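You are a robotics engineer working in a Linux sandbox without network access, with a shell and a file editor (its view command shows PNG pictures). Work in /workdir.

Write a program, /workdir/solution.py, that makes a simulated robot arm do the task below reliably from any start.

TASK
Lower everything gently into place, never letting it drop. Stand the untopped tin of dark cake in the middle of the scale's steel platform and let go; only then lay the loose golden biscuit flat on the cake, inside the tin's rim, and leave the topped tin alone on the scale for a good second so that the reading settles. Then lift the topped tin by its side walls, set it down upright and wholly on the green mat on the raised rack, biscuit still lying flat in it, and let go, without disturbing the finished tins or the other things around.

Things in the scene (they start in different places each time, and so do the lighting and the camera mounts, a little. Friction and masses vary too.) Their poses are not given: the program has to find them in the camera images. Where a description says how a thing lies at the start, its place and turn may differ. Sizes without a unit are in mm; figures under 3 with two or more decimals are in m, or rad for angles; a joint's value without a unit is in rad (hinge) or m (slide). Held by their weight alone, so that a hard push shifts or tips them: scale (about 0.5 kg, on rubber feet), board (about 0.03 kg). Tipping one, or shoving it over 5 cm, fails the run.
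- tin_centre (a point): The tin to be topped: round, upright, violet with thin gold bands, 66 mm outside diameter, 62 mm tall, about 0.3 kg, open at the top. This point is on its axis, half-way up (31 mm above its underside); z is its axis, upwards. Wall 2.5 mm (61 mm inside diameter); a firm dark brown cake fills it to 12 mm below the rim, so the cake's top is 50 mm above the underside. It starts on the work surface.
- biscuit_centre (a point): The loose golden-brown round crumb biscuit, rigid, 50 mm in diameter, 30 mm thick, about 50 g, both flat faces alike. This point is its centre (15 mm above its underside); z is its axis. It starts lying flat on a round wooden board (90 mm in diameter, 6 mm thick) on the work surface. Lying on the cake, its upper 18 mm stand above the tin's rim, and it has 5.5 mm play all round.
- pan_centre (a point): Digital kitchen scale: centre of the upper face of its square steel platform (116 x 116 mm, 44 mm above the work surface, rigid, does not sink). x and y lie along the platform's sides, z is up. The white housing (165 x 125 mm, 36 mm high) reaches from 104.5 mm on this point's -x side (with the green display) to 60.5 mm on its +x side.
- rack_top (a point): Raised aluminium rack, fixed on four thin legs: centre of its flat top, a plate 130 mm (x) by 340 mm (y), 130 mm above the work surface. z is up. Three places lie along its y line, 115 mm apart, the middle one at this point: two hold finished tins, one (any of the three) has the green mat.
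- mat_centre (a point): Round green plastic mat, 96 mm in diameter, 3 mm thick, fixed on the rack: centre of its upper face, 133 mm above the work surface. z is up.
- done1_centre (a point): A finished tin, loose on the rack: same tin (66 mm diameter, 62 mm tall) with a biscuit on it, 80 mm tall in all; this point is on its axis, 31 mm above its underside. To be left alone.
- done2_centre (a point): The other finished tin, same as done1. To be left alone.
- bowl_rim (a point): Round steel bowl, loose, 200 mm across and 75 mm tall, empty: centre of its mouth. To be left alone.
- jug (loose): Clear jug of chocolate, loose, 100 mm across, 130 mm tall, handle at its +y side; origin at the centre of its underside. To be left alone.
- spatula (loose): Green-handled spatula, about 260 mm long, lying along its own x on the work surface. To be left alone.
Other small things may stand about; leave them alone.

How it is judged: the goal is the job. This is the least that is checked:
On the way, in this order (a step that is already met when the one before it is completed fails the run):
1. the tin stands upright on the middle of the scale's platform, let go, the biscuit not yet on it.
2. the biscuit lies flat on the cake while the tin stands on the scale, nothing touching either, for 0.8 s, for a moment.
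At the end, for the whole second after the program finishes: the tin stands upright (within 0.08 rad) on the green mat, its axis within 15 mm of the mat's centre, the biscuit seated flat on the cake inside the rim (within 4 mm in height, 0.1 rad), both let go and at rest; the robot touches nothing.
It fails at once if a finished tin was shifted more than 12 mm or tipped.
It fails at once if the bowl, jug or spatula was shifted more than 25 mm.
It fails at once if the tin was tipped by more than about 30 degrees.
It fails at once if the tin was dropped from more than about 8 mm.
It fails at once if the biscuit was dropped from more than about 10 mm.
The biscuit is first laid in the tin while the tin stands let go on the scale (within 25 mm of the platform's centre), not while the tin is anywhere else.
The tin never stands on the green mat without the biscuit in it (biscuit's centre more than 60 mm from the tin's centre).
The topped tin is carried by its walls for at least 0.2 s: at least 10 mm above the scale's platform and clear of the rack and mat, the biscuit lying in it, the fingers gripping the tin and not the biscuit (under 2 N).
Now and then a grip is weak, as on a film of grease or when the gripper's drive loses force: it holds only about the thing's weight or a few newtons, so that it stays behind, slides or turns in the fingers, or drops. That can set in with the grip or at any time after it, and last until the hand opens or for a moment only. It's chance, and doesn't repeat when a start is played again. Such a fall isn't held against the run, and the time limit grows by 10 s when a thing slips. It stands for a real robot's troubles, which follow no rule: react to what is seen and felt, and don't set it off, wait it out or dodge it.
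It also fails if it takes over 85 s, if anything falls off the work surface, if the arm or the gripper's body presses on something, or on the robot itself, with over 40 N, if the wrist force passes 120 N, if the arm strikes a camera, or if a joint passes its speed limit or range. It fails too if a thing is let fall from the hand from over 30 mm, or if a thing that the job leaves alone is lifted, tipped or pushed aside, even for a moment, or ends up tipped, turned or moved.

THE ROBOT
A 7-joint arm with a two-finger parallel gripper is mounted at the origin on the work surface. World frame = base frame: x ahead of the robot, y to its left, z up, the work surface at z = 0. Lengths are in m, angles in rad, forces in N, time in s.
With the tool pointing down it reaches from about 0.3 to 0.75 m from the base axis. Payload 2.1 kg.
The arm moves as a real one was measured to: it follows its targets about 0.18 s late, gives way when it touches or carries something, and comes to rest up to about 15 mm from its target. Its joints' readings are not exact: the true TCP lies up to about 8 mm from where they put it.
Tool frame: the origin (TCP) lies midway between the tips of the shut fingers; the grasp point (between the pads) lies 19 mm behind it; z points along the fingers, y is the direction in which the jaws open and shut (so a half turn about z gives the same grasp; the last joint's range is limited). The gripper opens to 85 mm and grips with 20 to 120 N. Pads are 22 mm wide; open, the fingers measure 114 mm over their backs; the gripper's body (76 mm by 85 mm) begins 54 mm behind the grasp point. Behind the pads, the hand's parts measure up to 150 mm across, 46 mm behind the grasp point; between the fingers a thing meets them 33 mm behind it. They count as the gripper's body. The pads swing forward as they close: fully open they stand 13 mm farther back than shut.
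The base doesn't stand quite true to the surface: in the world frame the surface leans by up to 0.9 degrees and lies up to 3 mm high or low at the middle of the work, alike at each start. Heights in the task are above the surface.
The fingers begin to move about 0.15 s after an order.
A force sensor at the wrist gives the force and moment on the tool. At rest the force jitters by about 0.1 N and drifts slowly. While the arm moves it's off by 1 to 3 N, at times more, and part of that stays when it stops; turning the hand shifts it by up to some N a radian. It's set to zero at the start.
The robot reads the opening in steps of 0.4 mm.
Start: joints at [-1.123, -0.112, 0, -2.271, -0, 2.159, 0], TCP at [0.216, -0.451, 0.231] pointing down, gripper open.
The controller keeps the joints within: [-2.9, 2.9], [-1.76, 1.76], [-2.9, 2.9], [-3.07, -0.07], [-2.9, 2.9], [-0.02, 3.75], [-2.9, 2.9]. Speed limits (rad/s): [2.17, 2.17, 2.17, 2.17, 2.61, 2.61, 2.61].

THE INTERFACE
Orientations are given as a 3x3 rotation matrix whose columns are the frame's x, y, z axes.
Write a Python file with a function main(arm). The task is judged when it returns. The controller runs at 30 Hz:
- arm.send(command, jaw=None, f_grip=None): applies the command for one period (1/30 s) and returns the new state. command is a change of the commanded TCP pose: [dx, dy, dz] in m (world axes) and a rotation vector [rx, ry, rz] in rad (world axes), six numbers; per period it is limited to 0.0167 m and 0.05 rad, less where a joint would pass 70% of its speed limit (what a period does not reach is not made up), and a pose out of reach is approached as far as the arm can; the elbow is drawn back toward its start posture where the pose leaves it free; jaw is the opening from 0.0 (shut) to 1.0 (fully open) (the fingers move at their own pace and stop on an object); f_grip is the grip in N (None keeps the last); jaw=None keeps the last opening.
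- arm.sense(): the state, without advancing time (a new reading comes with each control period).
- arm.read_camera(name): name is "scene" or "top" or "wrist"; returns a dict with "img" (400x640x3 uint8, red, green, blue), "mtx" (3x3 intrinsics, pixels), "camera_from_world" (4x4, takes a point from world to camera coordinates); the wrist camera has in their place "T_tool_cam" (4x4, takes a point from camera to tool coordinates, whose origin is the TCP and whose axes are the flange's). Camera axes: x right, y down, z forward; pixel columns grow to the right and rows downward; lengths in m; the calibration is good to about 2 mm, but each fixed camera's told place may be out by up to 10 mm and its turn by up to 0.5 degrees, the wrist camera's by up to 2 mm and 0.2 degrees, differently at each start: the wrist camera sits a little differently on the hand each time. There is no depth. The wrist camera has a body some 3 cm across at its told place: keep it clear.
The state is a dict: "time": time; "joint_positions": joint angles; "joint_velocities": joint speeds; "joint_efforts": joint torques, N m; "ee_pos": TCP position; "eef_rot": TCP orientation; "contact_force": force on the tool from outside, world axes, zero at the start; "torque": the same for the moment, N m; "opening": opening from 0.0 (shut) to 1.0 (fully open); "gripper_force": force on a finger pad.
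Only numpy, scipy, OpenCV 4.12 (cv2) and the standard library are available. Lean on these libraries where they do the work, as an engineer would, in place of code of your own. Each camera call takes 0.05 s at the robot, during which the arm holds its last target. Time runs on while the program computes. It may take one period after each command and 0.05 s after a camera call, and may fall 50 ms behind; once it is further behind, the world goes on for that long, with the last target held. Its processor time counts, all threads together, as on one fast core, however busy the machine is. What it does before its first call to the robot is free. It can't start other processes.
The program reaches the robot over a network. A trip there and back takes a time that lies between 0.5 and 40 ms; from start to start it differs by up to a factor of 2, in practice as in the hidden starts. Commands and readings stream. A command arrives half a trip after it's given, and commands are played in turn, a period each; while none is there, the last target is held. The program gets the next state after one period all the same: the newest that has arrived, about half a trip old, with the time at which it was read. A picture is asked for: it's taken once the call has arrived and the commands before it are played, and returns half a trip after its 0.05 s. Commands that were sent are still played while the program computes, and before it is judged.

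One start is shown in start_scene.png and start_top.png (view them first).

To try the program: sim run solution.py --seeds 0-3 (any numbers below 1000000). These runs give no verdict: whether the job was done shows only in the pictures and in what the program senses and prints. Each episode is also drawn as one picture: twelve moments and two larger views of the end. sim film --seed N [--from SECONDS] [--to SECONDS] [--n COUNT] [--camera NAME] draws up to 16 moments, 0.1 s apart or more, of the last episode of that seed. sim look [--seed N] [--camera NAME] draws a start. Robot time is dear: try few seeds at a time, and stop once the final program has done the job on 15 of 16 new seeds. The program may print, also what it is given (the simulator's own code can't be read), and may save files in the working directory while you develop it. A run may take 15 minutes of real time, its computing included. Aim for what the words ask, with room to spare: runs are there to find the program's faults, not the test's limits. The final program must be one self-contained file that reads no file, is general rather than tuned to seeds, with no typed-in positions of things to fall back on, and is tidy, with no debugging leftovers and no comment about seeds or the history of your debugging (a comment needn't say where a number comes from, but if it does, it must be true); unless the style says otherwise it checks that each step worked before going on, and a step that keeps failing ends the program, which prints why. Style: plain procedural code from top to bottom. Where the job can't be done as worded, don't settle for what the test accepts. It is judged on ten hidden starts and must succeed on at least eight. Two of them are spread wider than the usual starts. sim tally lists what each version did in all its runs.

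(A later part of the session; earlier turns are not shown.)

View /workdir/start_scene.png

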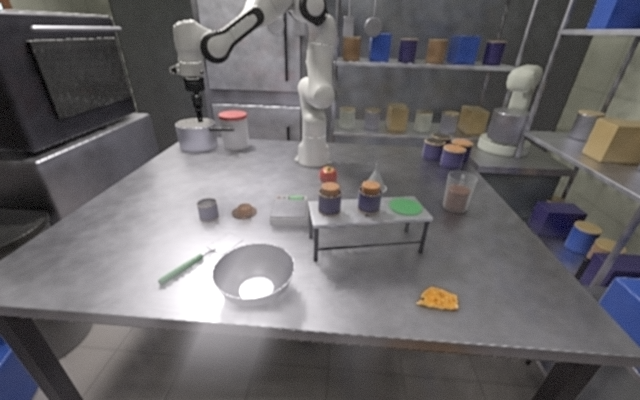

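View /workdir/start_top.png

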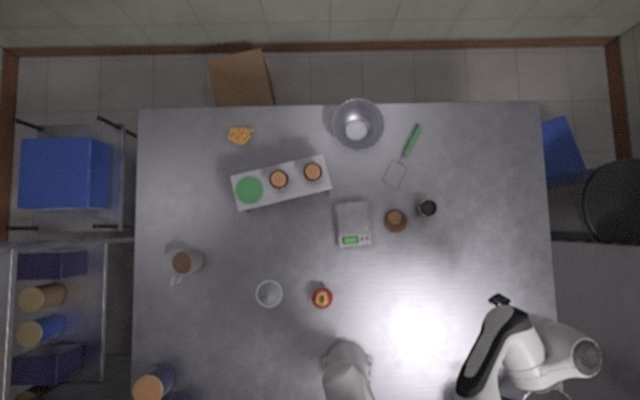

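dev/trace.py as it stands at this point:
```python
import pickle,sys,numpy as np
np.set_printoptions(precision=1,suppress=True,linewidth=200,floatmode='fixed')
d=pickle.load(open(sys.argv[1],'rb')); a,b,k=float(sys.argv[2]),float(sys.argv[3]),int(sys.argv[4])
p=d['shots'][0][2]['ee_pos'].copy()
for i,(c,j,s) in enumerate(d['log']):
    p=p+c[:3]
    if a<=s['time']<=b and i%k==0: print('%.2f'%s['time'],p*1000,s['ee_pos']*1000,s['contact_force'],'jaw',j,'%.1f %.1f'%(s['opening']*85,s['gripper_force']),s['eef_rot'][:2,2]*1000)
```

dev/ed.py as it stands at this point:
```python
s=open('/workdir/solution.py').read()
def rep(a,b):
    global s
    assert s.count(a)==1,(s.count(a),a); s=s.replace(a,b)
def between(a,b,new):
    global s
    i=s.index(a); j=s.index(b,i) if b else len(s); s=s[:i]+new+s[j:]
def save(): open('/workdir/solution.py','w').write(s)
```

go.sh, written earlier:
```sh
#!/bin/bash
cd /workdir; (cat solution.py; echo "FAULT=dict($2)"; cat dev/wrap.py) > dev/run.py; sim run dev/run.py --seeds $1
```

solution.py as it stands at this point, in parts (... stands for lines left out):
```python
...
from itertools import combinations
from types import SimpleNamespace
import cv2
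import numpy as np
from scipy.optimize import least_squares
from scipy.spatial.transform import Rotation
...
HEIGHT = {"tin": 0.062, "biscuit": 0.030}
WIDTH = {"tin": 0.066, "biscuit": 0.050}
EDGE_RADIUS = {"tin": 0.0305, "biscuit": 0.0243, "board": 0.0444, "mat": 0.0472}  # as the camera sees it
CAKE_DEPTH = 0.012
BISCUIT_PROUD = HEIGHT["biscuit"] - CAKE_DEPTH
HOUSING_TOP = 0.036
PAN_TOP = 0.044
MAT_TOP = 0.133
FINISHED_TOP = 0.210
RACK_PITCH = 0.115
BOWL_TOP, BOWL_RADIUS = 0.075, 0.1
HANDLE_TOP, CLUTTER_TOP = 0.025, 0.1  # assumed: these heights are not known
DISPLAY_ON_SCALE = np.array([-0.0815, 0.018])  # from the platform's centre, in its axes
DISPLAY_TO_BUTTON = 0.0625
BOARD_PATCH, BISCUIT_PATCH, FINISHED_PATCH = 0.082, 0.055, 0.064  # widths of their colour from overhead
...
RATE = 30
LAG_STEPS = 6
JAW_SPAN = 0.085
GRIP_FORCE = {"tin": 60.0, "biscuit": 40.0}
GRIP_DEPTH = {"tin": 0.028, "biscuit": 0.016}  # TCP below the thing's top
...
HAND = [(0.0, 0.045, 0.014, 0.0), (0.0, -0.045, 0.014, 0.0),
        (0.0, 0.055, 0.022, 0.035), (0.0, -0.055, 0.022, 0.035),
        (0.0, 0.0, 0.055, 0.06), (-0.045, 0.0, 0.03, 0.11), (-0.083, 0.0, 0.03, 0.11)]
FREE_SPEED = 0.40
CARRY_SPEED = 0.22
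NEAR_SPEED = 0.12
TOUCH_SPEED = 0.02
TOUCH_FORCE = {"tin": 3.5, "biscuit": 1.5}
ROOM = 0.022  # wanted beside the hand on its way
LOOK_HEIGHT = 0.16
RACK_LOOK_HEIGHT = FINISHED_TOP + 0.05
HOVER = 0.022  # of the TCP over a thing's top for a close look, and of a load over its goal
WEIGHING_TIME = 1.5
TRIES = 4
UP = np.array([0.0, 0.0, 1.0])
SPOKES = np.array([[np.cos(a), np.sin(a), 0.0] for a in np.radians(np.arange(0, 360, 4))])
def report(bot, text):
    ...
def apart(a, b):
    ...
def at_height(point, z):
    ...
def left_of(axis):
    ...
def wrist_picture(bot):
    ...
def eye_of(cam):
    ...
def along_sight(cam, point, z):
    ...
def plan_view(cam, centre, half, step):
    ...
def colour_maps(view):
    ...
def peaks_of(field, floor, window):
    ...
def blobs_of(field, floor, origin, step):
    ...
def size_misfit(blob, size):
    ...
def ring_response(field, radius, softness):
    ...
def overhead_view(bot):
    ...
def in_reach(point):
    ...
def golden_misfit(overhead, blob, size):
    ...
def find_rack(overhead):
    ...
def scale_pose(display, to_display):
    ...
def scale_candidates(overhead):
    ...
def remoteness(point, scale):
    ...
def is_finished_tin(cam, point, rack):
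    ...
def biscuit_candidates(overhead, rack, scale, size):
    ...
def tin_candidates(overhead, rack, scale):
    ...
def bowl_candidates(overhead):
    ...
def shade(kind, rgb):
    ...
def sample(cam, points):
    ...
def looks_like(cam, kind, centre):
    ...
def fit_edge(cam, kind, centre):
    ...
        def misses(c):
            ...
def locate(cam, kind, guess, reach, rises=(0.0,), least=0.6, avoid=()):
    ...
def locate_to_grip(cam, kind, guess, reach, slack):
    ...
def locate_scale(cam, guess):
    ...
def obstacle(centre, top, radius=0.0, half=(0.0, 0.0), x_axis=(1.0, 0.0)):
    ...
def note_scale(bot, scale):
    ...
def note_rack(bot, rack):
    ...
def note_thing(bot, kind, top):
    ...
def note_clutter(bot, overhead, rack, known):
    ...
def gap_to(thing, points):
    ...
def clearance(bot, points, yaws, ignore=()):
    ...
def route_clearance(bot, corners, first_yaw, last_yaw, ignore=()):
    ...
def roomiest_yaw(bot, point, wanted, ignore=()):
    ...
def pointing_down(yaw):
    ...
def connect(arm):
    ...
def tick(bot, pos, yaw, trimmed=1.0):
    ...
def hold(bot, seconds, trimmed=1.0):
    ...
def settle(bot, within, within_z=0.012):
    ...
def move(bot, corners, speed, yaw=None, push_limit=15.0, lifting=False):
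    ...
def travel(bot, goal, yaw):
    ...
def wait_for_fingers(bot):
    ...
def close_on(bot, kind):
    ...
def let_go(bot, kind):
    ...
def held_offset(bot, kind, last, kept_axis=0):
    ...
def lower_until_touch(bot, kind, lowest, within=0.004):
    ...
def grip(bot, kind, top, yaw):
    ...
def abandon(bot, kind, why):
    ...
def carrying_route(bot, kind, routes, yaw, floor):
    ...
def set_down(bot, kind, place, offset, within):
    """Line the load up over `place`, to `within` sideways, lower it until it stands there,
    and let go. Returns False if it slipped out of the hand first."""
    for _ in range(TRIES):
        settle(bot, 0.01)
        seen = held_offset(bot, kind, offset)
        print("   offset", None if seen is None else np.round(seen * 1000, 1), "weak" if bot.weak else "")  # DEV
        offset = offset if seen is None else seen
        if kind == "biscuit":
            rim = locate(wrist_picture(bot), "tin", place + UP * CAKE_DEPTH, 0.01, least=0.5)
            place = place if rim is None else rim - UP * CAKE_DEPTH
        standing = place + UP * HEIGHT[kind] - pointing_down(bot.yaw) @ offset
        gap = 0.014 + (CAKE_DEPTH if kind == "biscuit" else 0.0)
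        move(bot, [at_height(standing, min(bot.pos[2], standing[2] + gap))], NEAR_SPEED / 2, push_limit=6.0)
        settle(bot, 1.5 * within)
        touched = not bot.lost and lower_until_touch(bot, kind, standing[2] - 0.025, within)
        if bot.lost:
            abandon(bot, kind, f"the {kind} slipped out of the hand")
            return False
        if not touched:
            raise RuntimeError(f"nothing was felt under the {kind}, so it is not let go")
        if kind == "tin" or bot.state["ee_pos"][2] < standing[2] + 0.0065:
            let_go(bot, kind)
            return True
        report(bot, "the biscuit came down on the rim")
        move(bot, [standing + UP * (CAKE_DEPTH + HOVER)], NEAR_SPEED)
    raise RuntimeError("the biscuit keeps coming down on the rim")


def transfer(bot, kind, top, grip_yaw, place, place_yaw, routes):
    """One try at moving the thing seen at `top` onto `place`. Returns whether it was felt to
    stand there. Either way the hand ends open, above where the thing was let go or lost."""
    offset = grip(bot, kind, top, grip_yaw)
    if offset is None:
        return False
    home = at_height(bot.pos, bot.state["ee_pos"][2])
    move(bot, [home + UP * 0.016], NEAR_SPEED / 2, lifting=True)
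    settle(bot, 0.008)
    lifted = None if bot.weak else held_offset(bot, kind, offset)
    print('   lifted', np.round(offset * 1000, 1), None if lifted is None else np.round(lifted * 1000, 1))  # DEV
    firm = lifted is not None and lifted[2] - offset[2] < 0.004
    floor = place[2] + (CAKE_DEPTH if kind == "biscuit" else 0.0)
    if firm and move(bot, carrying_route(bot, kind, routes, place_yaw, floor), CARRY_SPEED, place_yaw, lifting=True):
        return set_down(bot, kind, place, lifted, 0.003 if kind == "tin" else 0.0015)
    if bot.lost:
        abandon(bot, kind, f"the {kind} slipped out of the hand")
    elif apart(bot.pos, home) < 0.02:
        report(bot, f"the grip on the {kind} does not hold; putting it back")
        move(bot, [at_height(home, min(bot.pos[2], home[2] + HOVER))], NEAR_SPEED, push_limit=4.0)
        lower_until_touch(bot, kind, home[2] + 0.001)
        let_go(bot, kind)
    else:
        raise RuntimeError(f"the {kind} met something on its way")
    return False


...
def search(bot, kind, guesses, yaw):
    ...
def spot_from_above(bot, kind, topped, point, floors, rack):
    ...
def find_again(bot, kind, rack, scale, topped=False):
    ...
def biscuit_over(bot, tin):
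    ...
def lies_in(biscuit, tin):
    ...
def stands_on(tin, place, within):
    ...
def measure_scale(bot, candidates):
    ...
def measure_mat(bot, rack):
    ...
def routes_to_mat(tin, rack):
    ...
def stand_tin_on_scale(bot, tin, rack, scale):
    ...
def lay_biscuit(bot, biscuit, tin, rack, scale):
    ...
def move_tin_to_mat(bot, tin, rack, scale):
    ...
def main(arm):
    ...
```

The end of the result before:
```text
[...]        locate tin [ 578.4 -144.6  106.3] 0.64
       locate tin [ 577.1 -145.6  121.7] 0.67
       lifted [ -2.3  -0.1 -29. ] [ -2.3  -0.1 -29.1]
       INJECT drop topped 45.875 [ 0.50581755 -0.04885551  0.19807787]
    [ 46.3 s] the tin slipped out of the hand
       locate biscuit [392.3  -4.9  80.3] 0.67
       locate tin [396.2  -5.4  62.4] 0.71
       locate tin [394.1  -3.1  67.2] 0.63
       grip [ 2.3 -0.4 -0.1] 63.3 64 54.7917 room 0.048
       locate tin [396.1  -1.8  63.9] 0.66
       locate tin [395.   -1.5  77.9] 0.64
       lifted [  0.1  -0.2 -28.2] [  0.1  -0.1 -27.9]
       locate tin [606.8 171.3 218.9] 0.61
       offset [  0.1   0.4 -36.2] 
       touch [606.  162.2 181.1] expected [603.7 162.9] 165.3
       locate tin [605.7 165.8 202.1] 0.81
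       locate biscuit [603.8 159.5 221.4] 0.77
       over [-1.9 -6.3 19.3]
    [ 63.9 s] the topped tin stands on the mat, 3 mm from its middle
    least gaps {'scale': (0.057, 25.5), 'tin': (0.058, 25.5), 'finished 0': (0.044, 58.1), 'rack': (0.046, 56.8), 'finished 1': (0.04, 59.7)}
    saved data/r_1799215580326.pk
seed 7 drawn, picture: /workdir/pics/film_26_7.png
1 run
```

```bash
cd /workdir; python3 - <<'E'
import pickle,cv2,numpy as np
ims=[]
for f,ts in [('5580326',[10,12.5,16.6,51.5,55,56,59.5,63.9]),('5496927',[33])]:
    d=pickle.load(open(f'data/r_179921{f}.pk','rb')); S=[x for x in d['shots'] if x[0]=='wrist']
    for t in ts:
        n,c,s=min(S,key=lambda x:abs(x[2]['time']-t))
        im=cv2.resize(c['img'][100:400,170:470,::-1],None,fx=2,fy=2,interpolation=cv2.INTER_CUBIC); cv2.putText(im,'%.1f'%s['time'],(5,20),0,0.6,(0,0,255),2); ims.append(im)
cv2.imwrite('w.png',np.vstack([np.hstack(ims[i:i+3]) for i in range(0,9,3)]))
E
python3 dev/trace.py data/r_1799215580326.pk 12.3 16 2;  python3 dev/trace.py data/r_1799215580326.pk 56 63 4
```

View /workdir/w.png

View /workdir/pics/film_25_3.png

```text
12.32 [ 575.6 -145.4  110.2] [ 559.8 -144.3  106.7] [-2.8  1.7 -3.3] jaw 0.0 62.9 66.3 [3.4 5.2]
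12.39 [ 576.2 -145.6  110.1] [ 564.0 -141.0  106.2] [-3.1  1.8 -3.2] jaw 0.0 62.9 66.3 [2.8 5.7]
12.46 [ 577.1 -145.9  110.1] [ 567.0 -139.0  105.7] [-3.0  1.2 -3.1] jaw 0.0 62.9 66.3 [2.3 6.4]
12.53 [ 578.0 -146.2  110.1] [ 568.9 -138.2  105.2] [-3.0  1.0 -3.4] jaw 0.0 62.9 66.3 [1.6 7.0]
12.59 [ 578.8 -146.7  110.1] [ 570.1 -138.3  104.9] [-3.2  1.4 -4.0] jaw 0.0 62.9 66.3 [1.0 7.4]
12.66 [ 579.5 -147.1  110.1] [ 571.0 -139.1  104.7] [-3.0  1.7 -3.5] jaw 0.0 62.9 66.3 [0.5 7.2]
12.72 [ 580.1 -147.4  110.1] [ 571.7 -140.1  104.8] [-3.1  1.2 -2.9] jaw 0.0 62.9 66.3 [0.2 6.6]
12.79 [ 580.6 -147.6  110.1] [ 572.4 -141.0  104.9] [-3.2  0.9 -3.2] jaw 0.0 62.9 66.3 [0.0 5.8]
12.86 [ 580.9 -147.7  110.1] [ 573.0 -141.7  105.0] [-3.0  1.1 -3.4] jaw 0.0 62.9 66.3 [-0.1  5.0]
12.93 [ 581.2 -147.6  110.1] [ 573.6 -142.1  105.0] [-3.3  1.2 -3.2] jaw 0.0 62.9 66.3 [-0.2  4.2]
13.04 [ 581.4 -147.5  109.7] [ 574.5 -142.2  105.0] [-3.3  0.9 -3.3] jaw 0.0 62.9 66.3 [-0.3  2.8]
13.11 [ 581.6 -147.4  108.3] [ 574.8 -142.0  105.0] [-3.4  1.1 -2.8] jaw 0.0 62.9 66.3 [-0.4  2.3]
13.18 [ 581.8 -147.3  106.3] [ 575.0 -141.8  104.7] [-3.0  0.9 -3.1] jaw 0.0 62.9 66.3 [-0.7  1.8]
13.24 [ 582.1 -147.2  104.1] [ 574.9 -141.6  104.1] [-3.0  1.0 -3.0] jaw 0.0 62.9 66.3 [-1.7  1.5]
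13.31 [ 582.3 -147.1  102.0] [ 574.6 -141.4  103.0] [-2.6  0.4 -3.1] jaw 0.0 62.9 66.3 [-3.6  1.4]
13.38 [ 582.6 -147.0  100.2] [ 574.1 -141.2  101.4] [-3.2  0.2 -3.1] jaw 0.0 62.9 66.3 [-6.3  1.5]
13.44 [ 582.9 -147.0   99.1] [ 573.6 -141.0   99.5] [-2.8  0.6 -3.2] jaw 0.0 62.9 66.3 [-9.4  1.8]
13.51 [ 583.2 -147.1   98.8] [ 573.0 -140.9   97.6] [-3.2  0.7 -3.3] jaw 0.0 62.9 66.3 [-12.5   2.1]
13.57 [ 583.6 -147.1   98.8] [ 572.8 -140.8   95.9] [-3.0  0.8 -3.6] jaw 0.0 62.9 66.3 [-14.7   2.2]
13.64 [ 584.0 -147.2   98.8] [ 572.9 -140.9   94.7] [-3.3  0.9 -3.6] jaw 0.0 62.9 66.3 [-15.3   1.9]
13.71 [ 584.5 -147.2   98.8] [ 573.3 -141.1   94.2] [-3.4  0.7 -3.7] jaw 0.0 62.9 66.3 [-14.6   1.3]
13.78 [ 584.9 -147.2   98.8] [ 573.8 -141.3   94.0] [-3.1  0.9 -3.4] jaw 0.0 62.9 66.3 [-13.1   0.4]
13.84 [ 585.2 -147.2   98.8] [ 574.4 -141.6   94.1] [-3.4  0.8 -3.4] jaw 0.0 62.9 66.3 [-11.2  -0.6]
13.91 [ 585.4 -147.1   98.8] [ 574.9 -141.7   94.3] [-3.2  1.0 -3.4] jaw 0.0 62.9 66.3 [-9.3 -1.5]
13.97 [ 585.5 -147.0   98.8] [ 575.4 -141.9   94.5] [-3.0  1.1 -3.6] jaw 0.0 62.9 66.3 [-7.6 -2.4]
14.04 [ 585.6 -146.9   97.5] [ 575.8 -142.0   94.6] [-3.2  0.8 -3.7] jaw 0.0 62.9 66.3 [-6.2 -3.1]
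14.11 [ 585.6 -146.8   96.2] [ 576.2 -142.2   94.6] [-2.9  0.9 -3.5] jaw 0.0 62.9 66.3 [-5.0 -3.8]
14.18 [ 585.6 -146.7   94.8] [ 576.6 -142.3   94.4] [-3.3  0.7 -3.1] jaw 0.0 62.9 66.3 [-3.8 -4.4]
14.24 [ 585.5 -146.5   93.5] [ 576.9 -142.4   93.8] [-3.7  0.8 -2.9] jaw 0.0 62.9 66.3 [-3.0 -4.9]
14.31 [ 585.4 -146.3   92.2] [ 577.1 -142.5   92.8] [-3.5  1.0 -3.2] jaw 0.0 62.9 66.3 [-2.4 -5.3]
14.38 [ 585.3 -146.2   90.8] [ 577.3 -142.5   91.4] [-2.9  0.6 -3.5] jaw 0.0 62.9 66.3 [-2.1 -5.5]
14.44 [ 585.1 -146.0   89.5] [ 577.5 -142.6   90.0] [-3.2  0.8 -3.6] jaw 0.0 62.9 66.3 [-2.1 -5.7]
14.51 [ 584.9 -145.8   88.2] [ 577.6 -142.7   88.4] [-3.3  0.8 -3.4] jaw 0.0 62.9 66.3 [-2.1 -5.8]
14.57 [ 584.8 -145.6   86.8] [ 577.6 -142.7   87.0] [-3.2  1.0 -3.6] jaw 0.0 62.9 66.3 [-2.1 -5.9]
14.64 [ 584.6 -145.4   85.5] [ 577.8 -142.8   85.6] [-3.5  1.4 -4.2] jaw 0.0 62.9 67.0 [-2.0 -6.0]
14.71 [ 584.3 -145.2   84.2] [ 577.8 -142.8   84.2] [-3.5  0.6 -2.6] jaw 0.0 63.3 33.6 [-2.2 -6.1]
14.78 [ 584.1 -145.0   82.8] [ 578.1 -142.9   83.2] [-10.3   3.4  28.8] jaw 0.0 62.9 57.2 [-1.4 -6.4]
14.84 [ 584.1 -145.0   82.8] [ 579.2 -143.2   84.0] [-3.2  0.6 -3.0] jaw 0.0 62.5 67.3 [ 2.1 -7.4]
14.91 [ 584.1 -145.0   82.8] [ 579.2 -143.2   83.6] [-2.7  0.5  1.0] jaw 0.0 62.5 67.6 [ 2.1 -7.6]
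14.97 [ 584.1 -145.0   82.8] [ 579.3 -143.2   83.6] [-3.6  0.6  1.1] jaw 1.0 62.5 67.8 [ 2.3 -7.8]
15.04 [ 584.1 -145.0   82.8] [ 579.3 -143.2   83.6] [-3.7  0.7  1.7] jaw 1.0 62.5 67.8 [ 2.3 -8.1]
15.11 [ 584.1 -145.0   82.8] [ 579.3 -143.2   83.5] [-3.2  0.5 -0.0] jaw 1.0 68.5 0.0 [ 2.2 -8.4]
15.18 [ 584.1 -145.0   82.8] [ 579.7 -143.4   83.6] [-2.9  1.0 -0.3] jaw 1.0 77.2 0.0 [ 3.3 -9.1]
15.24 [ 584.1 -145.0   82.8] [ 579.9 -143.6   83.7] [-3.1  0.6  0.0] jaw 1.0 84.8 0.0 [ 4.1 -9.6]
15.31 [ 584.1 -145.0   82.8] [ 580.0 -143.7   83.7] [-3.0  0.7  0.1] jaw 1.0 84.8 0.0 [  4.4 -10.1]
15.38 [ 584.1 -145.0   82.8] [ 580.0 -143.8   83.7] [-3.2  0.6  0.0] jaw 1.0 84.8 0.0 [  4.5 -10.4]
15.44 [ 583.6 -144.7   83.3] [ 580.0 -143.9   83.7] [-3.0  0.7 -0.0] jaw 1.0 84.8 0.0 [  4.5 -10.7]
15.51 [ 582.5 -143.9   86.7] [ 580.0 -143.9   83.7] [-3.2  0.6  0.1] jaw 1.0 84.8 0.0 [  4.5 -11.0]
15.57 [ 581.6 -143.2   92.7] [ 580.0 -143.9   83.7] [-3.4  0.6  0.1] jaw 1.0 84.8 0.0 [  4.4 -11.1]
15.64 [ 580.8 -142.7  100.4] [ 580.1 -143.9   84.0] [-3.2  0.4 -0.4] jaw 1.0 84.8 0.0 [  4.9 -11.2]
15.71 [ 580.5 -142.5  109.0] [ 580.7 -144.1   85.5] [-2.3  1.2 -1.1] jaw 1.0 84.8 0.0 [  7.2 -11.9]
15.78 [ 580.3 -142.4  117.6] [ 581.2 -144.3   89.2] [-2.1  0.8 -0.9] jaw 1.0 84.8 0.0 [  9.6 -12.8]
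15.84 [ 580.1 -142.2  125.3] [ 581.3 -144.5   95.3] [-3.0  1.5 -0.4] jaw 1.0 84.8 0.0 [ 10.5 -13.5]
15.91 [ 579.9 -142.1  131.1] [ 581.3 -144.6  103.3] [-2.8  1.2 -0.3] jaw 1.0 84.8 0.0 [ 11.1 -14.0]
15.97 [ 579.7 -142.0  134.2] [ 581.4 -144.7  112.3] [-4.4  1.2  0.5] jaw 1.0 84.8 0.0 [ 11.9 -14.4]
56.07 [397.0  -2.3  65.2] [394.9  -3.3  53.5] [-4.3 -0.8 -4.0] jaw 0.0 63.3 65.4 [-1.7 -1.7]
56.31 [396.7  -2.2  72.8] [395.0  -3.3  53.7] [-4.2 -0.8 -4.6] jaw 0.0 63.3 65.4 [-1.6 -1.7]
56.44 [396.5  -2.1  91.6] [394.1  -3.3  56.2] [-4.2 -0.7 -5.7] jaw 0.0 63.3 65.5 [-4.7 -1.7]
56.58 [396.5  -2.1 117.5] [393.6  -3.3  67.6] [-4.3 -1.7 -5.2] jaw 0.0 63.3 65.5 [-9.2 -1.6]
56.71 [396.5  -2.1 146.3] [395.3  -3.3  90.1] [-3.0 -1.8 -5.2] jaw 0.0 63.3 65.5 [-10.3  -1.5]
56.84 [396.5  -2.1 173.6] [397.4  -3.4 119.7] [-3.5 -1.4 -5.1] jaw 0.0 63.3 65.5 [-7.7 -1.4]
56.98 [396.5  -2.1 195.2] [398.1  -3.4 150.3] [-2.6 -1.9 -4.2] jaw 0.0 63.3 65.5 [-3.5 -1.3]
57.11 [404.4  -0.4 206.8] [397.7  -3.4 176.2] [-5.0 -1.4 -2.5] jaw 0.0 63.3 65.5 [ 1.1 -1.2]
57.24 [420.1   2.9 207.8] [400.6  -3.1 193.4] [-5.0 -2.0 -2.0] jaw 0.0 63.3 65.5 [ 7.8 -1.6]
57.38 [437.3   6.5 207.6] [409.2  -1.7 201.3] [-4.3 -1.6 -3.7] jaw 0.0 63.3 65.5 [17.3 -3.3]
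57.51 [449.7  10.2 207.2] [421.5   0.8 203.7] [-5.4 -0.5 -3.8] jaw 0.0 63.3 65.5 [20.7 -5.4]
57.64 [453.7  21.7 206.6] [434.4   3.9 202.5] [-3.1 -2.1 -4.4] jaw 0.0 63.3 65.5 [16.3 -7.0]
57.77 [457.0  41.8 206.1] [443.4  11.2 199.4] [-4.5 -2.4 -4.4] jaw 0.0 63.3 65.5 [ 9.4 -9.0]
57.91 [460.5  67.8 205.9] [448.7  27.6 197.3] [-3.3 -3.1 -5.0] jaw 0.0 63.3 65.5 [  5.5 -10.2]
58.04 [464.1  96.7 205.8] [452.8  52.4 197.2] [-4.4 -1.5 -4.9] jaw 0.0 63.3 65.5 [  6.4 -10.2]
58.17 [467.7 125.4 205.8] [456.4  81.6 198.0] [-4.7 -1.9 -4.8] jaw 0.0 63.3 65.5 [ 10.0 -10.0]
58.31 [470.9 151.0 205.7] [459.7 111.0 198.6] [-5.0 -0.7 -3.8] jaw 0.0 63.3 65.5 [12.9 -9.8]
58.44 [474.6 170.3 205.6] [462.8 137.9 198.6] [-4.2  0.2 -3.7] jaw 0.0 63.3 65.5 [13.6 -8.2]
58.58 [487.9 179.3 205.5] [466.2 159.7 198.4] [-4.8 -0.7 -4.5] jaw 0.0 63.3 65.5 [12.6 -4.8]
58.71 [509.7 177.8 205.3] [474.5 173.1 198.9] [-5.2 -0.2 -3.6] jaw 0.0 63.3 65.5 [11.3  1.0]
58.84 [536.7 174.8 205.1] [490.8 177.5 200.0] [-5.2 -0.9 -3.6] jaw 0.0 63.3 65.5 [10.0  8.9]
58.98 [564.5 171.5 205.0] [514.1 176.7 200.9] [-4.1 -0.5 -4.0] jaw 0.0 63.3 65.5 [ 8.8 16.0]
59.11 [589.0 168.5 204.8] [541.1 173.5 200.9] [-4.5  0.7 -3.5] jaw 0.0 63.3 65.5 [ 8.6 16.7]
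59.24 [605.7 166.5 204.7] [567.1 170.2 199.7] [-4.6  1.7 -3.5] jaw 0.0 62.5 68.0 [ 7.1 15.2]
59.38 [610.9 165.7 204.5] [587.7 168.4 197.4] [-4.0 -1.7 -3.7] jaw 0.0 62.1 66.7 [ 3.9 15.5]
59.51 [611.9 165.0 204.5] [599.6 167.6 195.0] [-3.8 -1.9 -4.4] jaw 0.0 62.1 66.7 [ 0.0 15.4]
59.64 [612.6 163.8 204.5] [603.8 167.4 194.0] [-4.0 -0.7 -3.5] jaw 0.0 62.1 66.7 [-3.4 14.2]
59.77 [612.5 162.6 204.5] [605.0 166.8 194.8] [-4.0 -1.0 -4.3] jaw 0.0 62.1 66.7 [-4.2 11.8]
59.91 [612.2 161.6 204.5] [605.6 165.7 195.6] [-4.2 -0.8 -3.6] jaw 0.0 62.1 66.7 [-3.6  8.9]
60.16 [611.7 161.1 203.4] [606.0 164.4 195.5] [-4.4 -1.2 -3.6] jaw 0.0 62.1 66.7 [-2.7  5.0]
60.29 [610.8 160.5 199.5] [606.0 164.2 195.4] [-4.4 -1.0 -4.0] jaw 0.0 62.1 66.7 [-2.5  3.7]
60.42 [610.1 160.1 194.2] [605.8 163.9 194.3] [-4.4 -0.1 -3.3] jaw 0.0 62.1 66.7 [-3.8  1.6]
60.56 [609.6 159.9 189.1] [605.2 163.5 190.9] [-3.6 -0.7 -4.1] jaw 0.0 62.1 66.7 [-8.6 -1.2]
60.69 [609.3 159.8 186.3] [604.7 163.2 186.3] [-4.5 -0.5 -4.1] jaw 0.0 62.1 66.7 [-13.8  -3.3]
60.83 [609.0 159.7 186.0] [605.6 163.3 182.4] [-3.8 -1.3 -4.3] jaw 0.0 62.1 66.7 [-13.7  -3.8]
60.96 [608.3 159.6 186.0] [606.9 163.4 182.1] [-4.4 -1.1 -2.8] jaw 0.0 62.1 66.9 [-9.2 -3.4]
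61.09 [607.3 159.4 186.0] [607.7 163.6 182.0] [-4.9 -1.5 -2.2] jaw 0.0 62.1 66.9 [-5.8 -3.4]
61.23 [606.1 159.2 185.8] [608.3 163.7 181.9] [-5.1 -1.1 -1.5] jaw 0.0 62.5 66.9 [-3.1 -3.4]
61.36 [604.7 159.0 185.0] [608.7 163.7 181.8] [-5.0 -1.4 -0.6] jaw 0.0 62.5 67.0 [-0.8 -3.5]
61.49 [602.3 158.7 184.2] [608.5 163.6 181.7] [-4.5 -1.0 -0.5] jaw 0.0 62.5 67.0 [ 1.7 -3.5]
61.62 [600.3 158.4 183.4] [608.3 163.5 181.6] [-3.7 -0.7 -0.4] jaw 0.0 62.5 67.1 [ 5.8 -3.1]
61.76 [599.1 158.2 182.6] [607.8 163.3 181.4] [-3.6 -0.8 -0.5] jaw 0.0 62.5 67.1 [ 9.5 -2.7]
61.89 [598.0 158.2 181.8] [606.9 162.9 181.4] [-3.2 -0.6  0.2] jaw 0.0 62.5 67.1 [10.0 -3.2]
62.02 [598.0 158.2 179.2] [606.1 162.5 181.3] [-3.2 -0.4  0.7] jaw 0.0 62.5 67.2 [ 9.8 -3.9]
62.16 [598.0 158.2 177.2] [606.0 162.3 181.1] [-3.8 -0.7  2.4] jaw 0.0 62.5 67.3 [11.1 -4.1]
62.29 [598.0 158.2 179.1] [605.9 162.2 181.1] [-3.8 -0.7  2.7] jaw 1.0 62.5 67.4 [12.3 -4.2]
62.42 [598.0 158.2 179.1] [605.9 162.4 181.1] [-3.2 -0.5 -0.2] jaw 1.0 63.7 12.7 [12.8 -4.5]
62.56 [598.0 158.2 179.1] [603.9 161.5 178.9] [-4.0 -1.2 -0.2] jaw 1.0 81.2 0.0 [ 8.1 -6.5]
62.69 [598.0 158.2 179.1] [603.0 160.8 177.8] [-3.9 -1.0  0.0] jaw 1.0 84.8 0.0 [ 5.9 -7.7]
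62.83 [598.1 158.5 181.3] [603.0 160.6 177.6] [-4.2 -1.1  0.0] jaw 1.0 84.8 0.0 [ 5.8 -8.2]
62.96 [598.4 159.5 194.6] [603.1 160.6 178.3] [-4.4 -1.2 -0.3] jaw 1.0 84.8 0.0 [ 6.9 -8.2]
```

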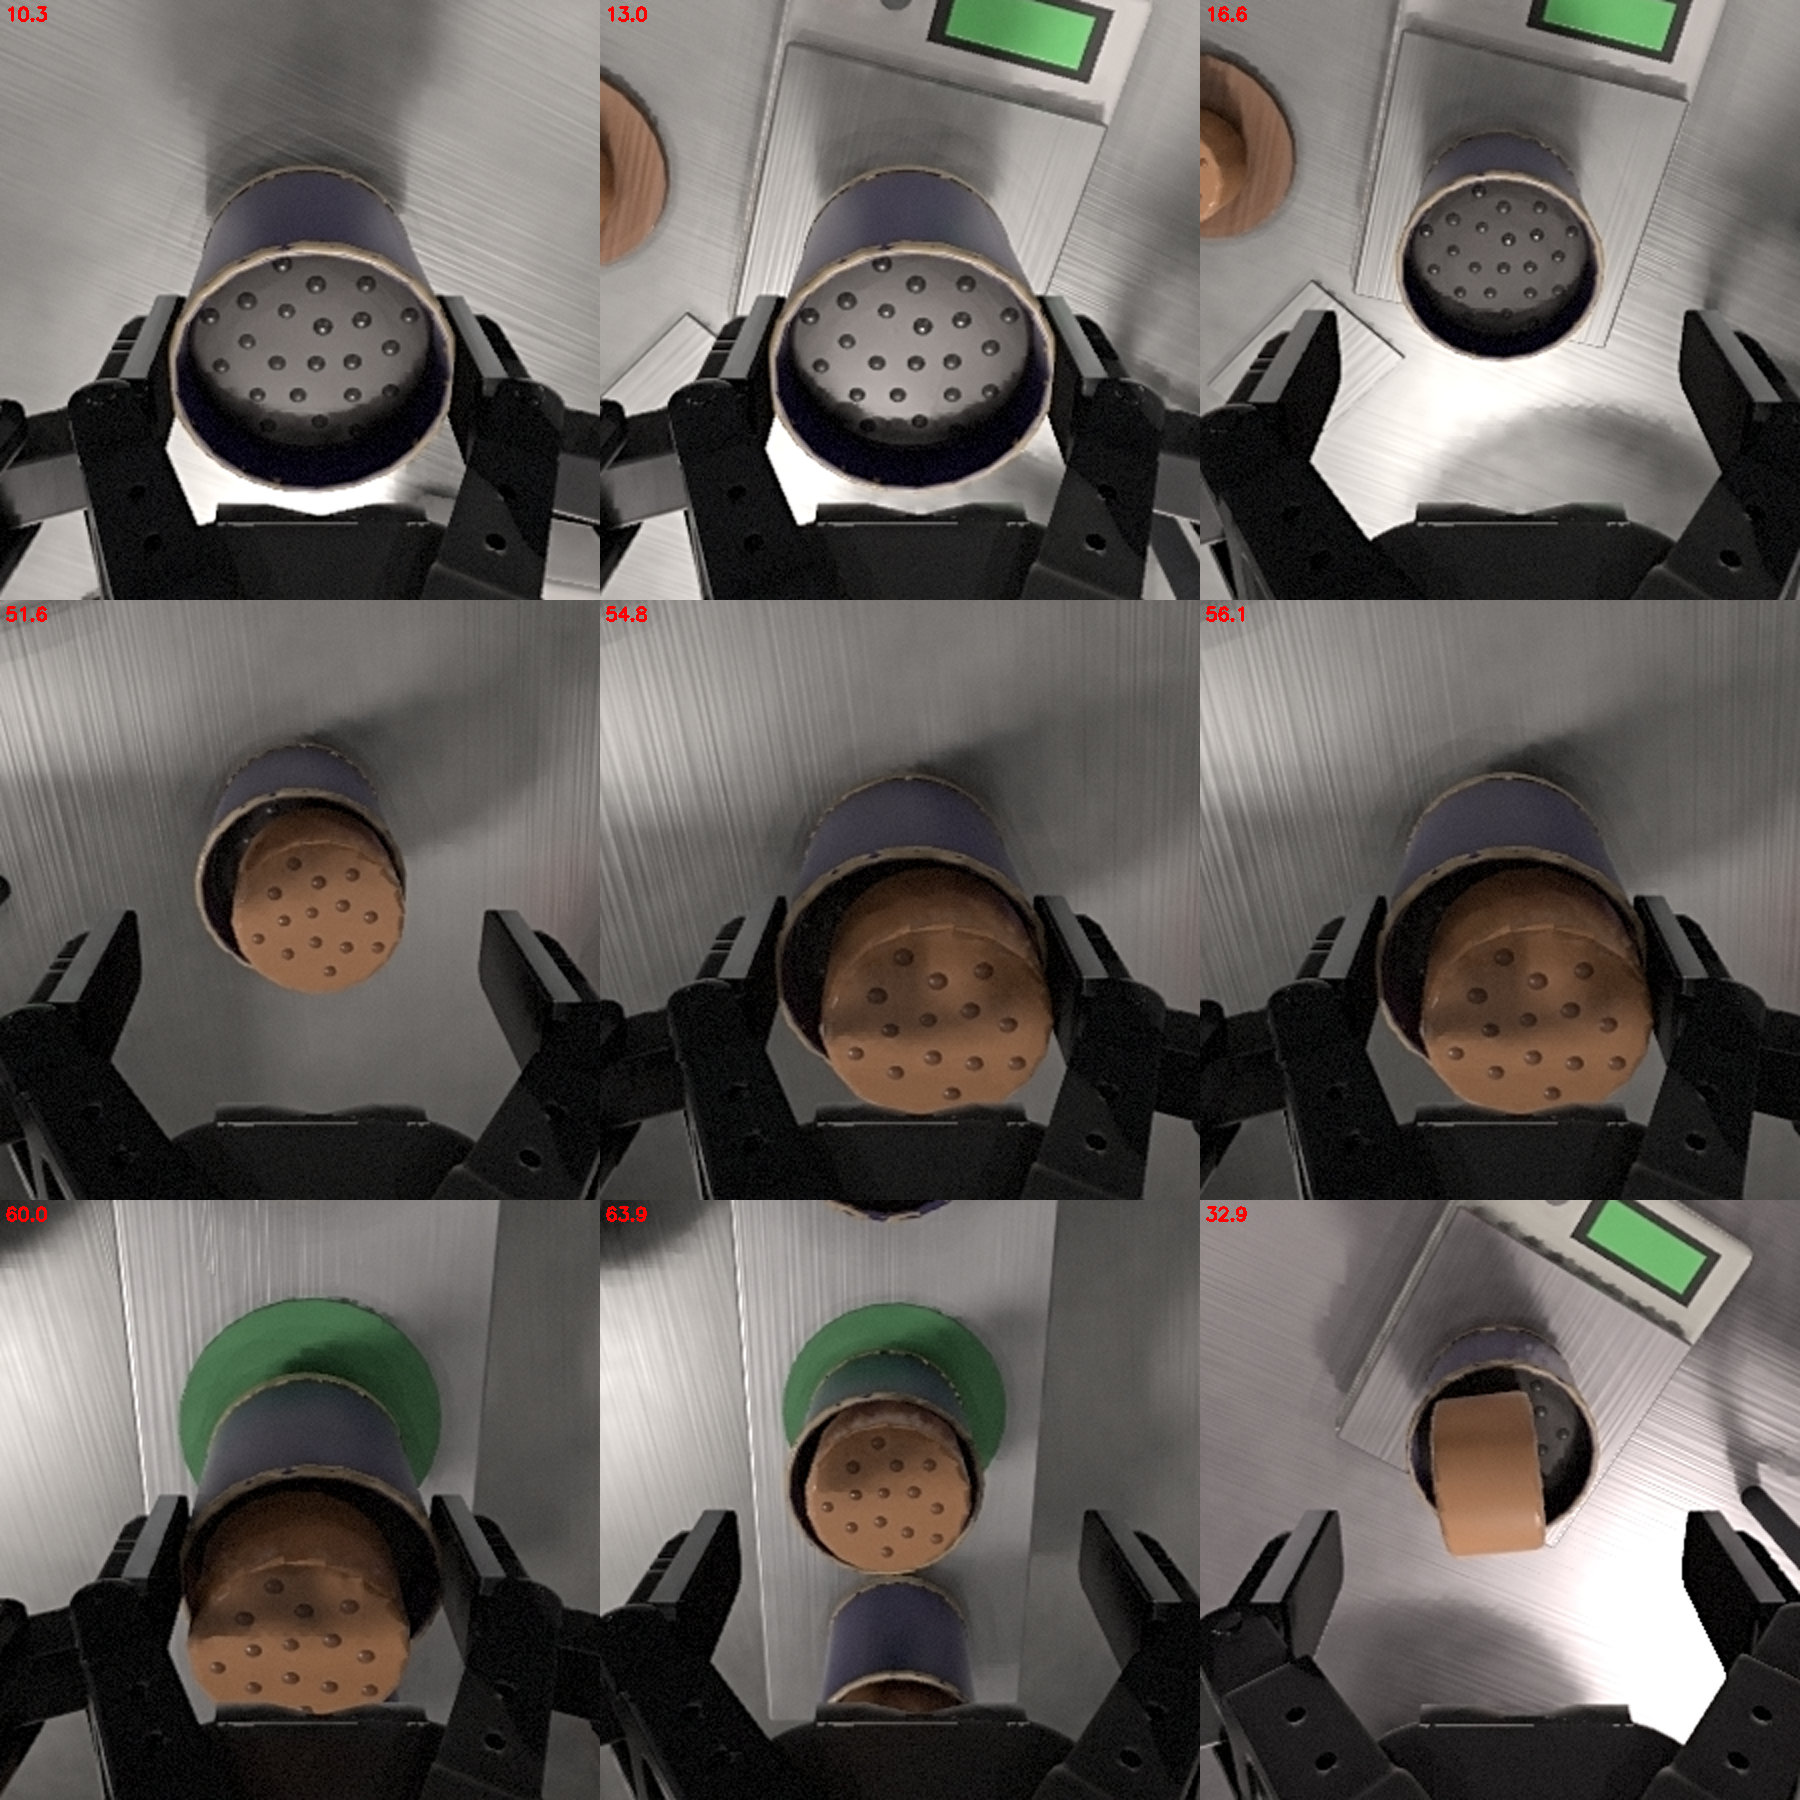

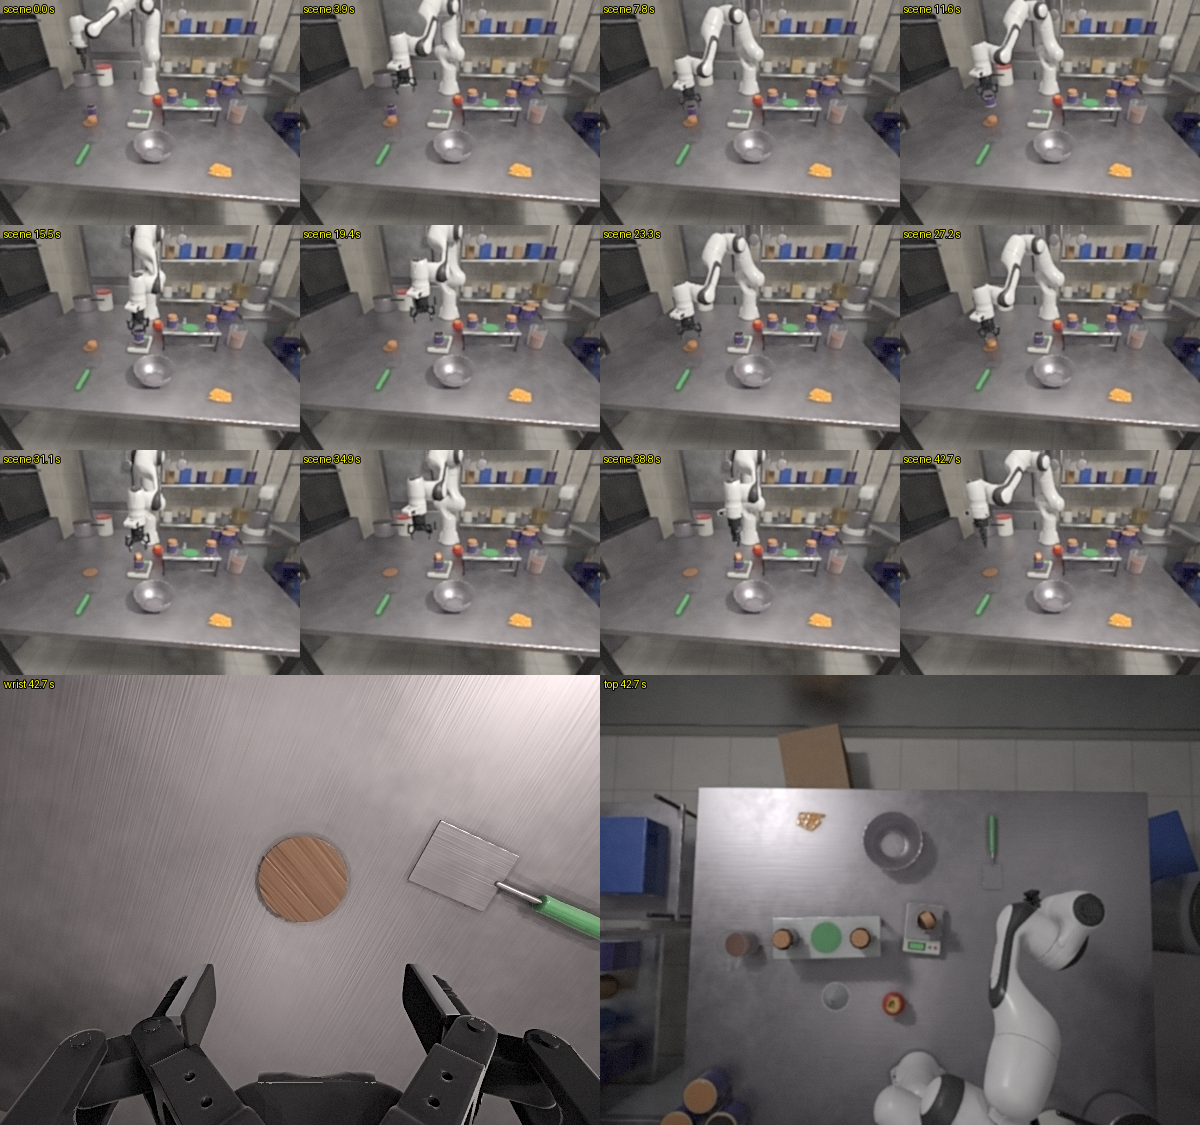

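```bash
cd /workdir/dev; python3 - <<'E'
from ed import *
rep('''        offset = offset if seen is None else seen
''','''        if seen is not None:  # a thing that seems to have risen in the hand has turned, and hangs lower
            offset = at_height(seen, offset[2] + abs(seen[2] - offset[2]))
''')
rep("lifted[2] - offset[2] < 0.004","abs(lifted[2] - offset[2]) < 0.004")
save()
E
cd ..; cp solution.py dev/solution_dev.py; dev/go.sh 8 "near=0.005" | grep -v locate
```

```text
seed 8: ran (73.12 s, 1.18 s of it while the program computed)
  peaks (forces smoothed over 0.04 s; joint_speed as a share of its limit): {'wrist_N': 4.72, 'joint_speed': 0.48}
  printed:
       scale [ 0.60685027 -0.17364953  0.04614334] 0.5176376007231516
       grip [-0.6  0.4 -0.6] 64.5 66 8.6667 room 0.04
       lifted [  0.7   0.2 -28.6] [  0.7   0.2 -28.6]
       offset [  0.7   0.1 -28.7] 
       touch [ 605.3 -173.4   77.8] expected [ 606.2 -173.9] 79.7
    [ 16.1 s] the tin stands on the scale, 1 mm from its middle
       grip [ 1.3 -0.5 -0.8] 48.2 41 23.0667 room 0.121
       lifted [ -0.3  -0.  -16.8] [ -0.3   0.1 -16.8]
       INJECT near 26.9 [ 0.60236812 -0.17064327  0.14487218]
       offset None weak
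    [ 27.4 s] the biscuit slipped out of the hand
       over [-2.5  2.8 18.9]
    [ 30.2 s] the biscuit may lie askew on the tin; laying it again
       grip [ 1.  -0.3  0.6] 47.8 41 37.0667 room -0.003
       lifted [ -3.1   0.4 -15.4] [ -3.1   0.3 -15.6]
       offset [ -3.1   0.1 -15.6] 
       touch [ 610.2 -173.5  122.8] expected [ 608.7 -172.6] 109.2
    [ 43.8 s] the biscuit came down on the rim
       offset [ -3.1   0.2 -13.8] 
       touch [ 609.8 -172.9  122.8] expected [ 608.6 -172.4] 110.7
    [ 47.9 s] the biscuit came down on the rim
       offset [-3.1  0.   6. ] 
       touch [ 610.6 -172.9  123. ] expected [ 609.  -172.4] 130.4
       over [-1.3 -1.  19.9]
    [ 54.6 s] the biscuit lies on the cake, 2 mm from its middle
       grip [-1.   0.3 -0.5] 64.5 66 63.1083 room 0.123
       lifted [  0.6   0.1 -28.5] [  0.6   0.1 -28.3]
       offset [  0.6   0.2 -29.2] 
       touch [471.3  78.8 169.3] expected [471.1  77.7] 171.8
       over [ 0.6 -1.6 17.7]
    [ 71.7 s] the topped tin stands on the mat, 2 mm from its middle
    least gaps {'scale': (0.039, 7.2), 'finished 1': (0.048, 69.7)}
    saved data/r_1799215707266.pk
seed 8 drawn, picture: /workdir/pics/film_27_8.png
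1 run
```

```bash
cd /workdir; python3 - <<'E'
import pickle,cv2,numpy as np
ims=[]
d=pickle.load(open(f'data/r_1799215707266.pk','rb')); S=[x for x in d['shots'] if x[0]=='wrist']
for t in [30.2,34,37.1,38.2,41,45,49,54.6,71.7]:
        n,c,s=min(S,key=lambda x:abs(x[2]['time']-t))
        im=cv2.resize(c['img'][100:400,170:470,::-1],None,fx=2,fy=2,interpolation=cv2.INTER_CUBIC); cv2.putText(im,'%.1f'%s['time'],(5,20),0,0.6,(0,0,255),2); ims.append(im)
cv2.imwrite('w.png',np.vstack([np.hstack(ims[i:i+3]) for i in range(0,9,3)]))
E
```

View /workdir/w.png

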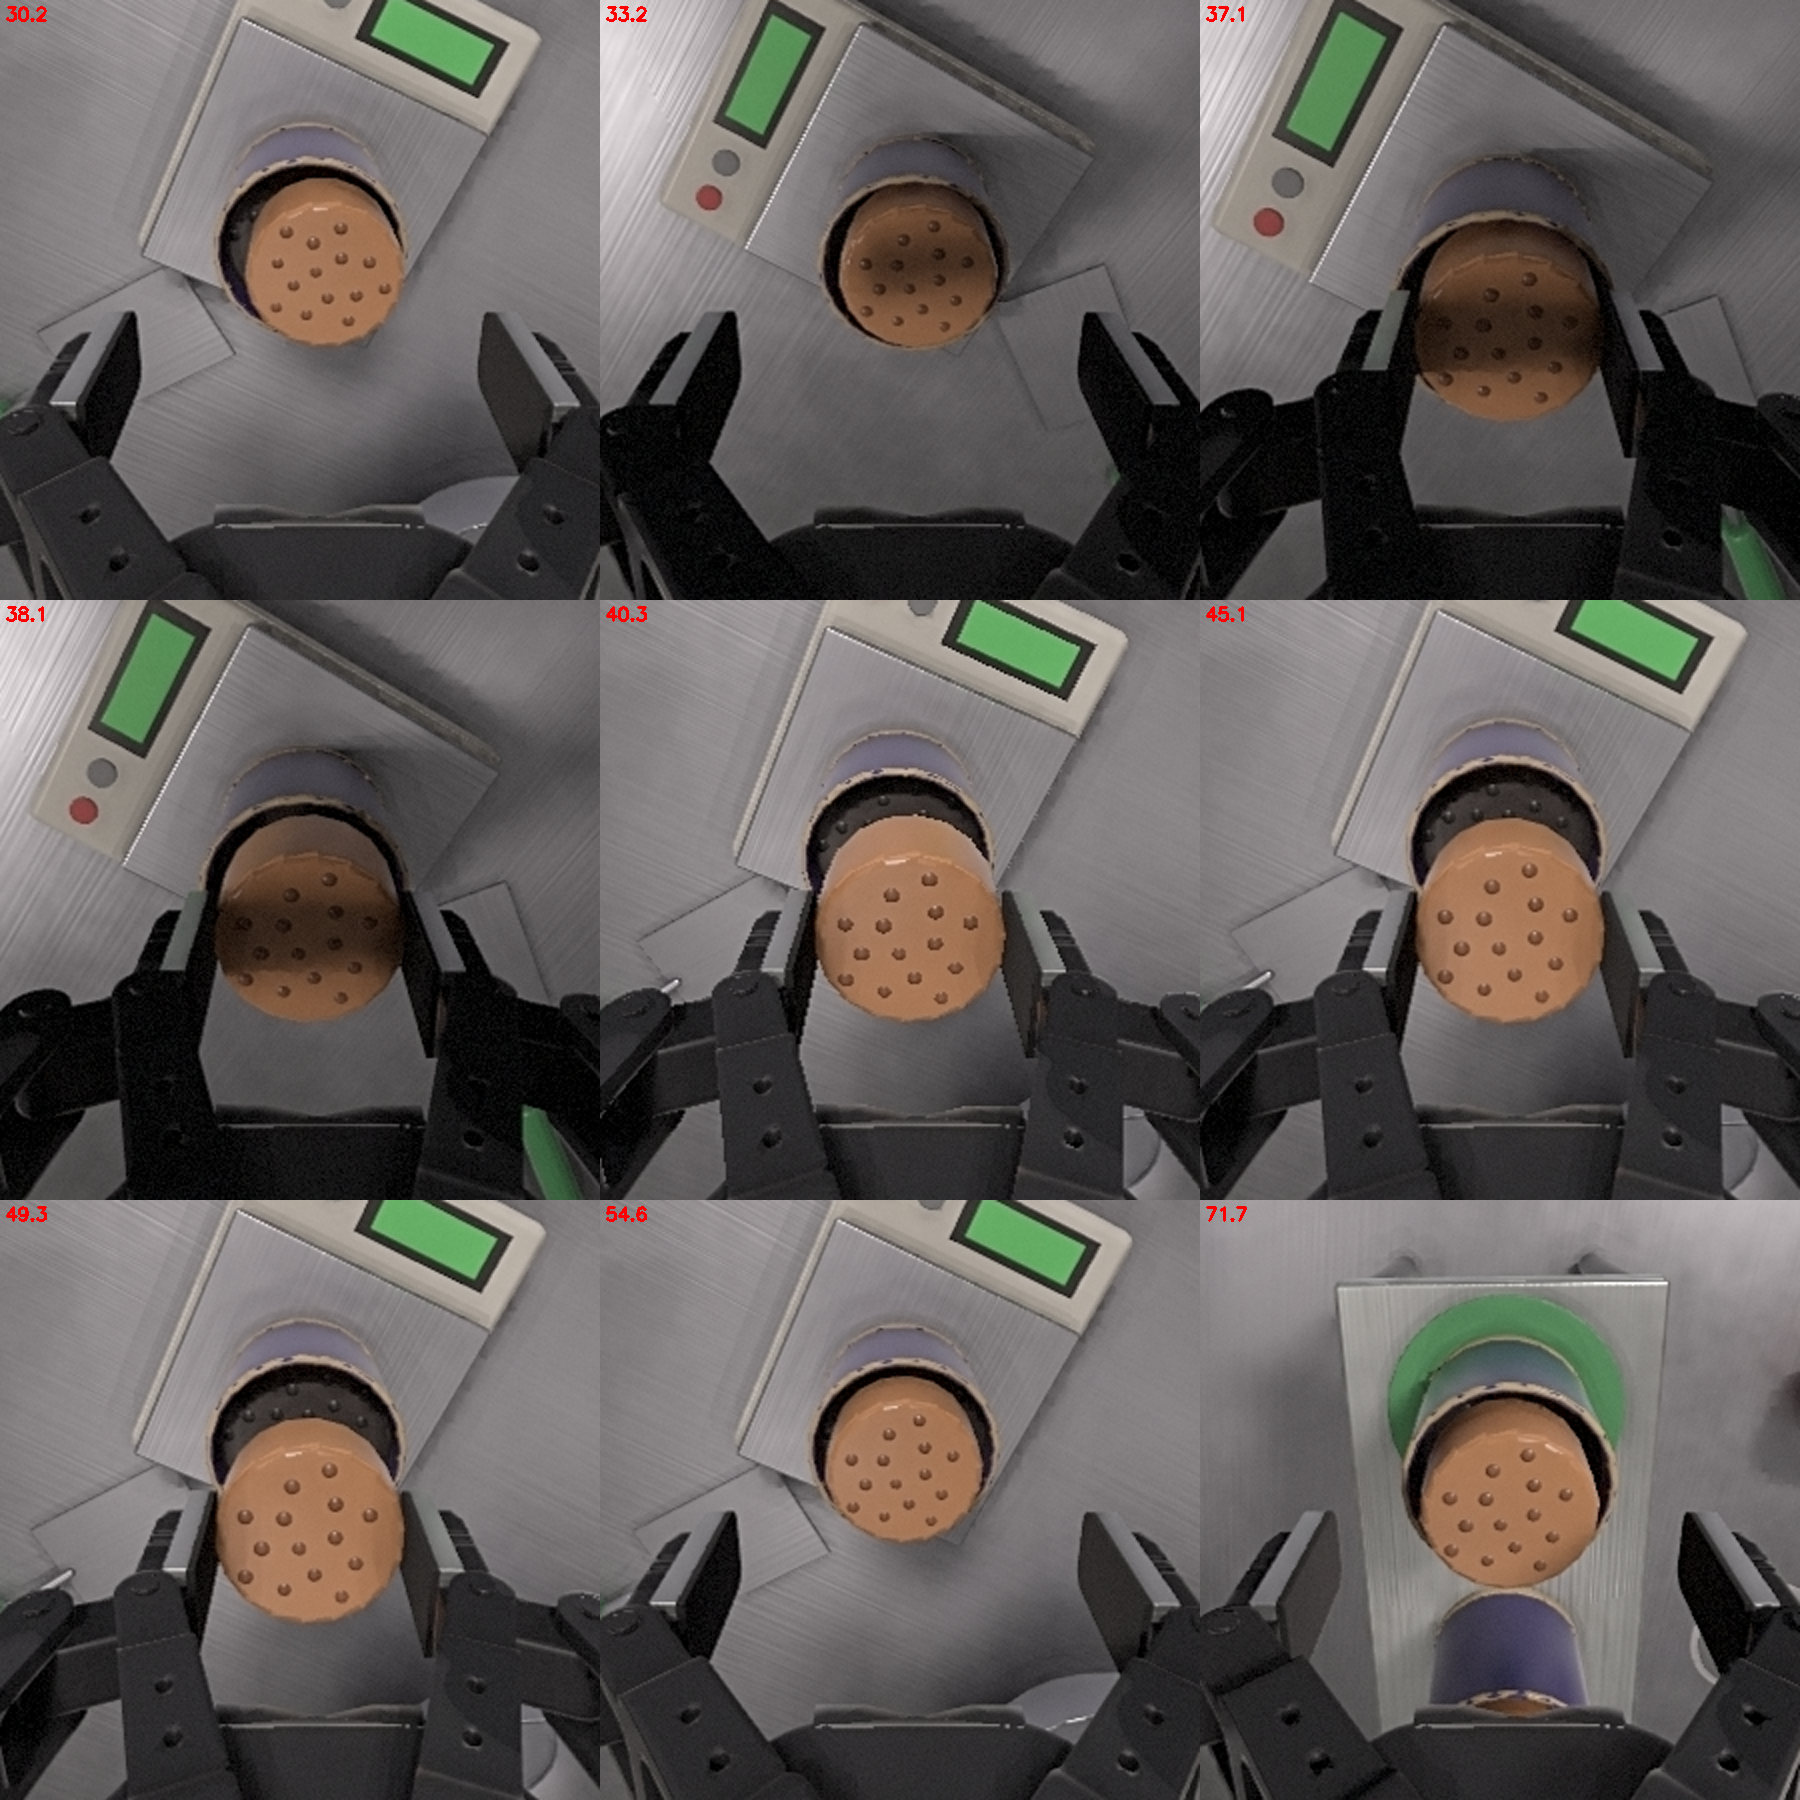

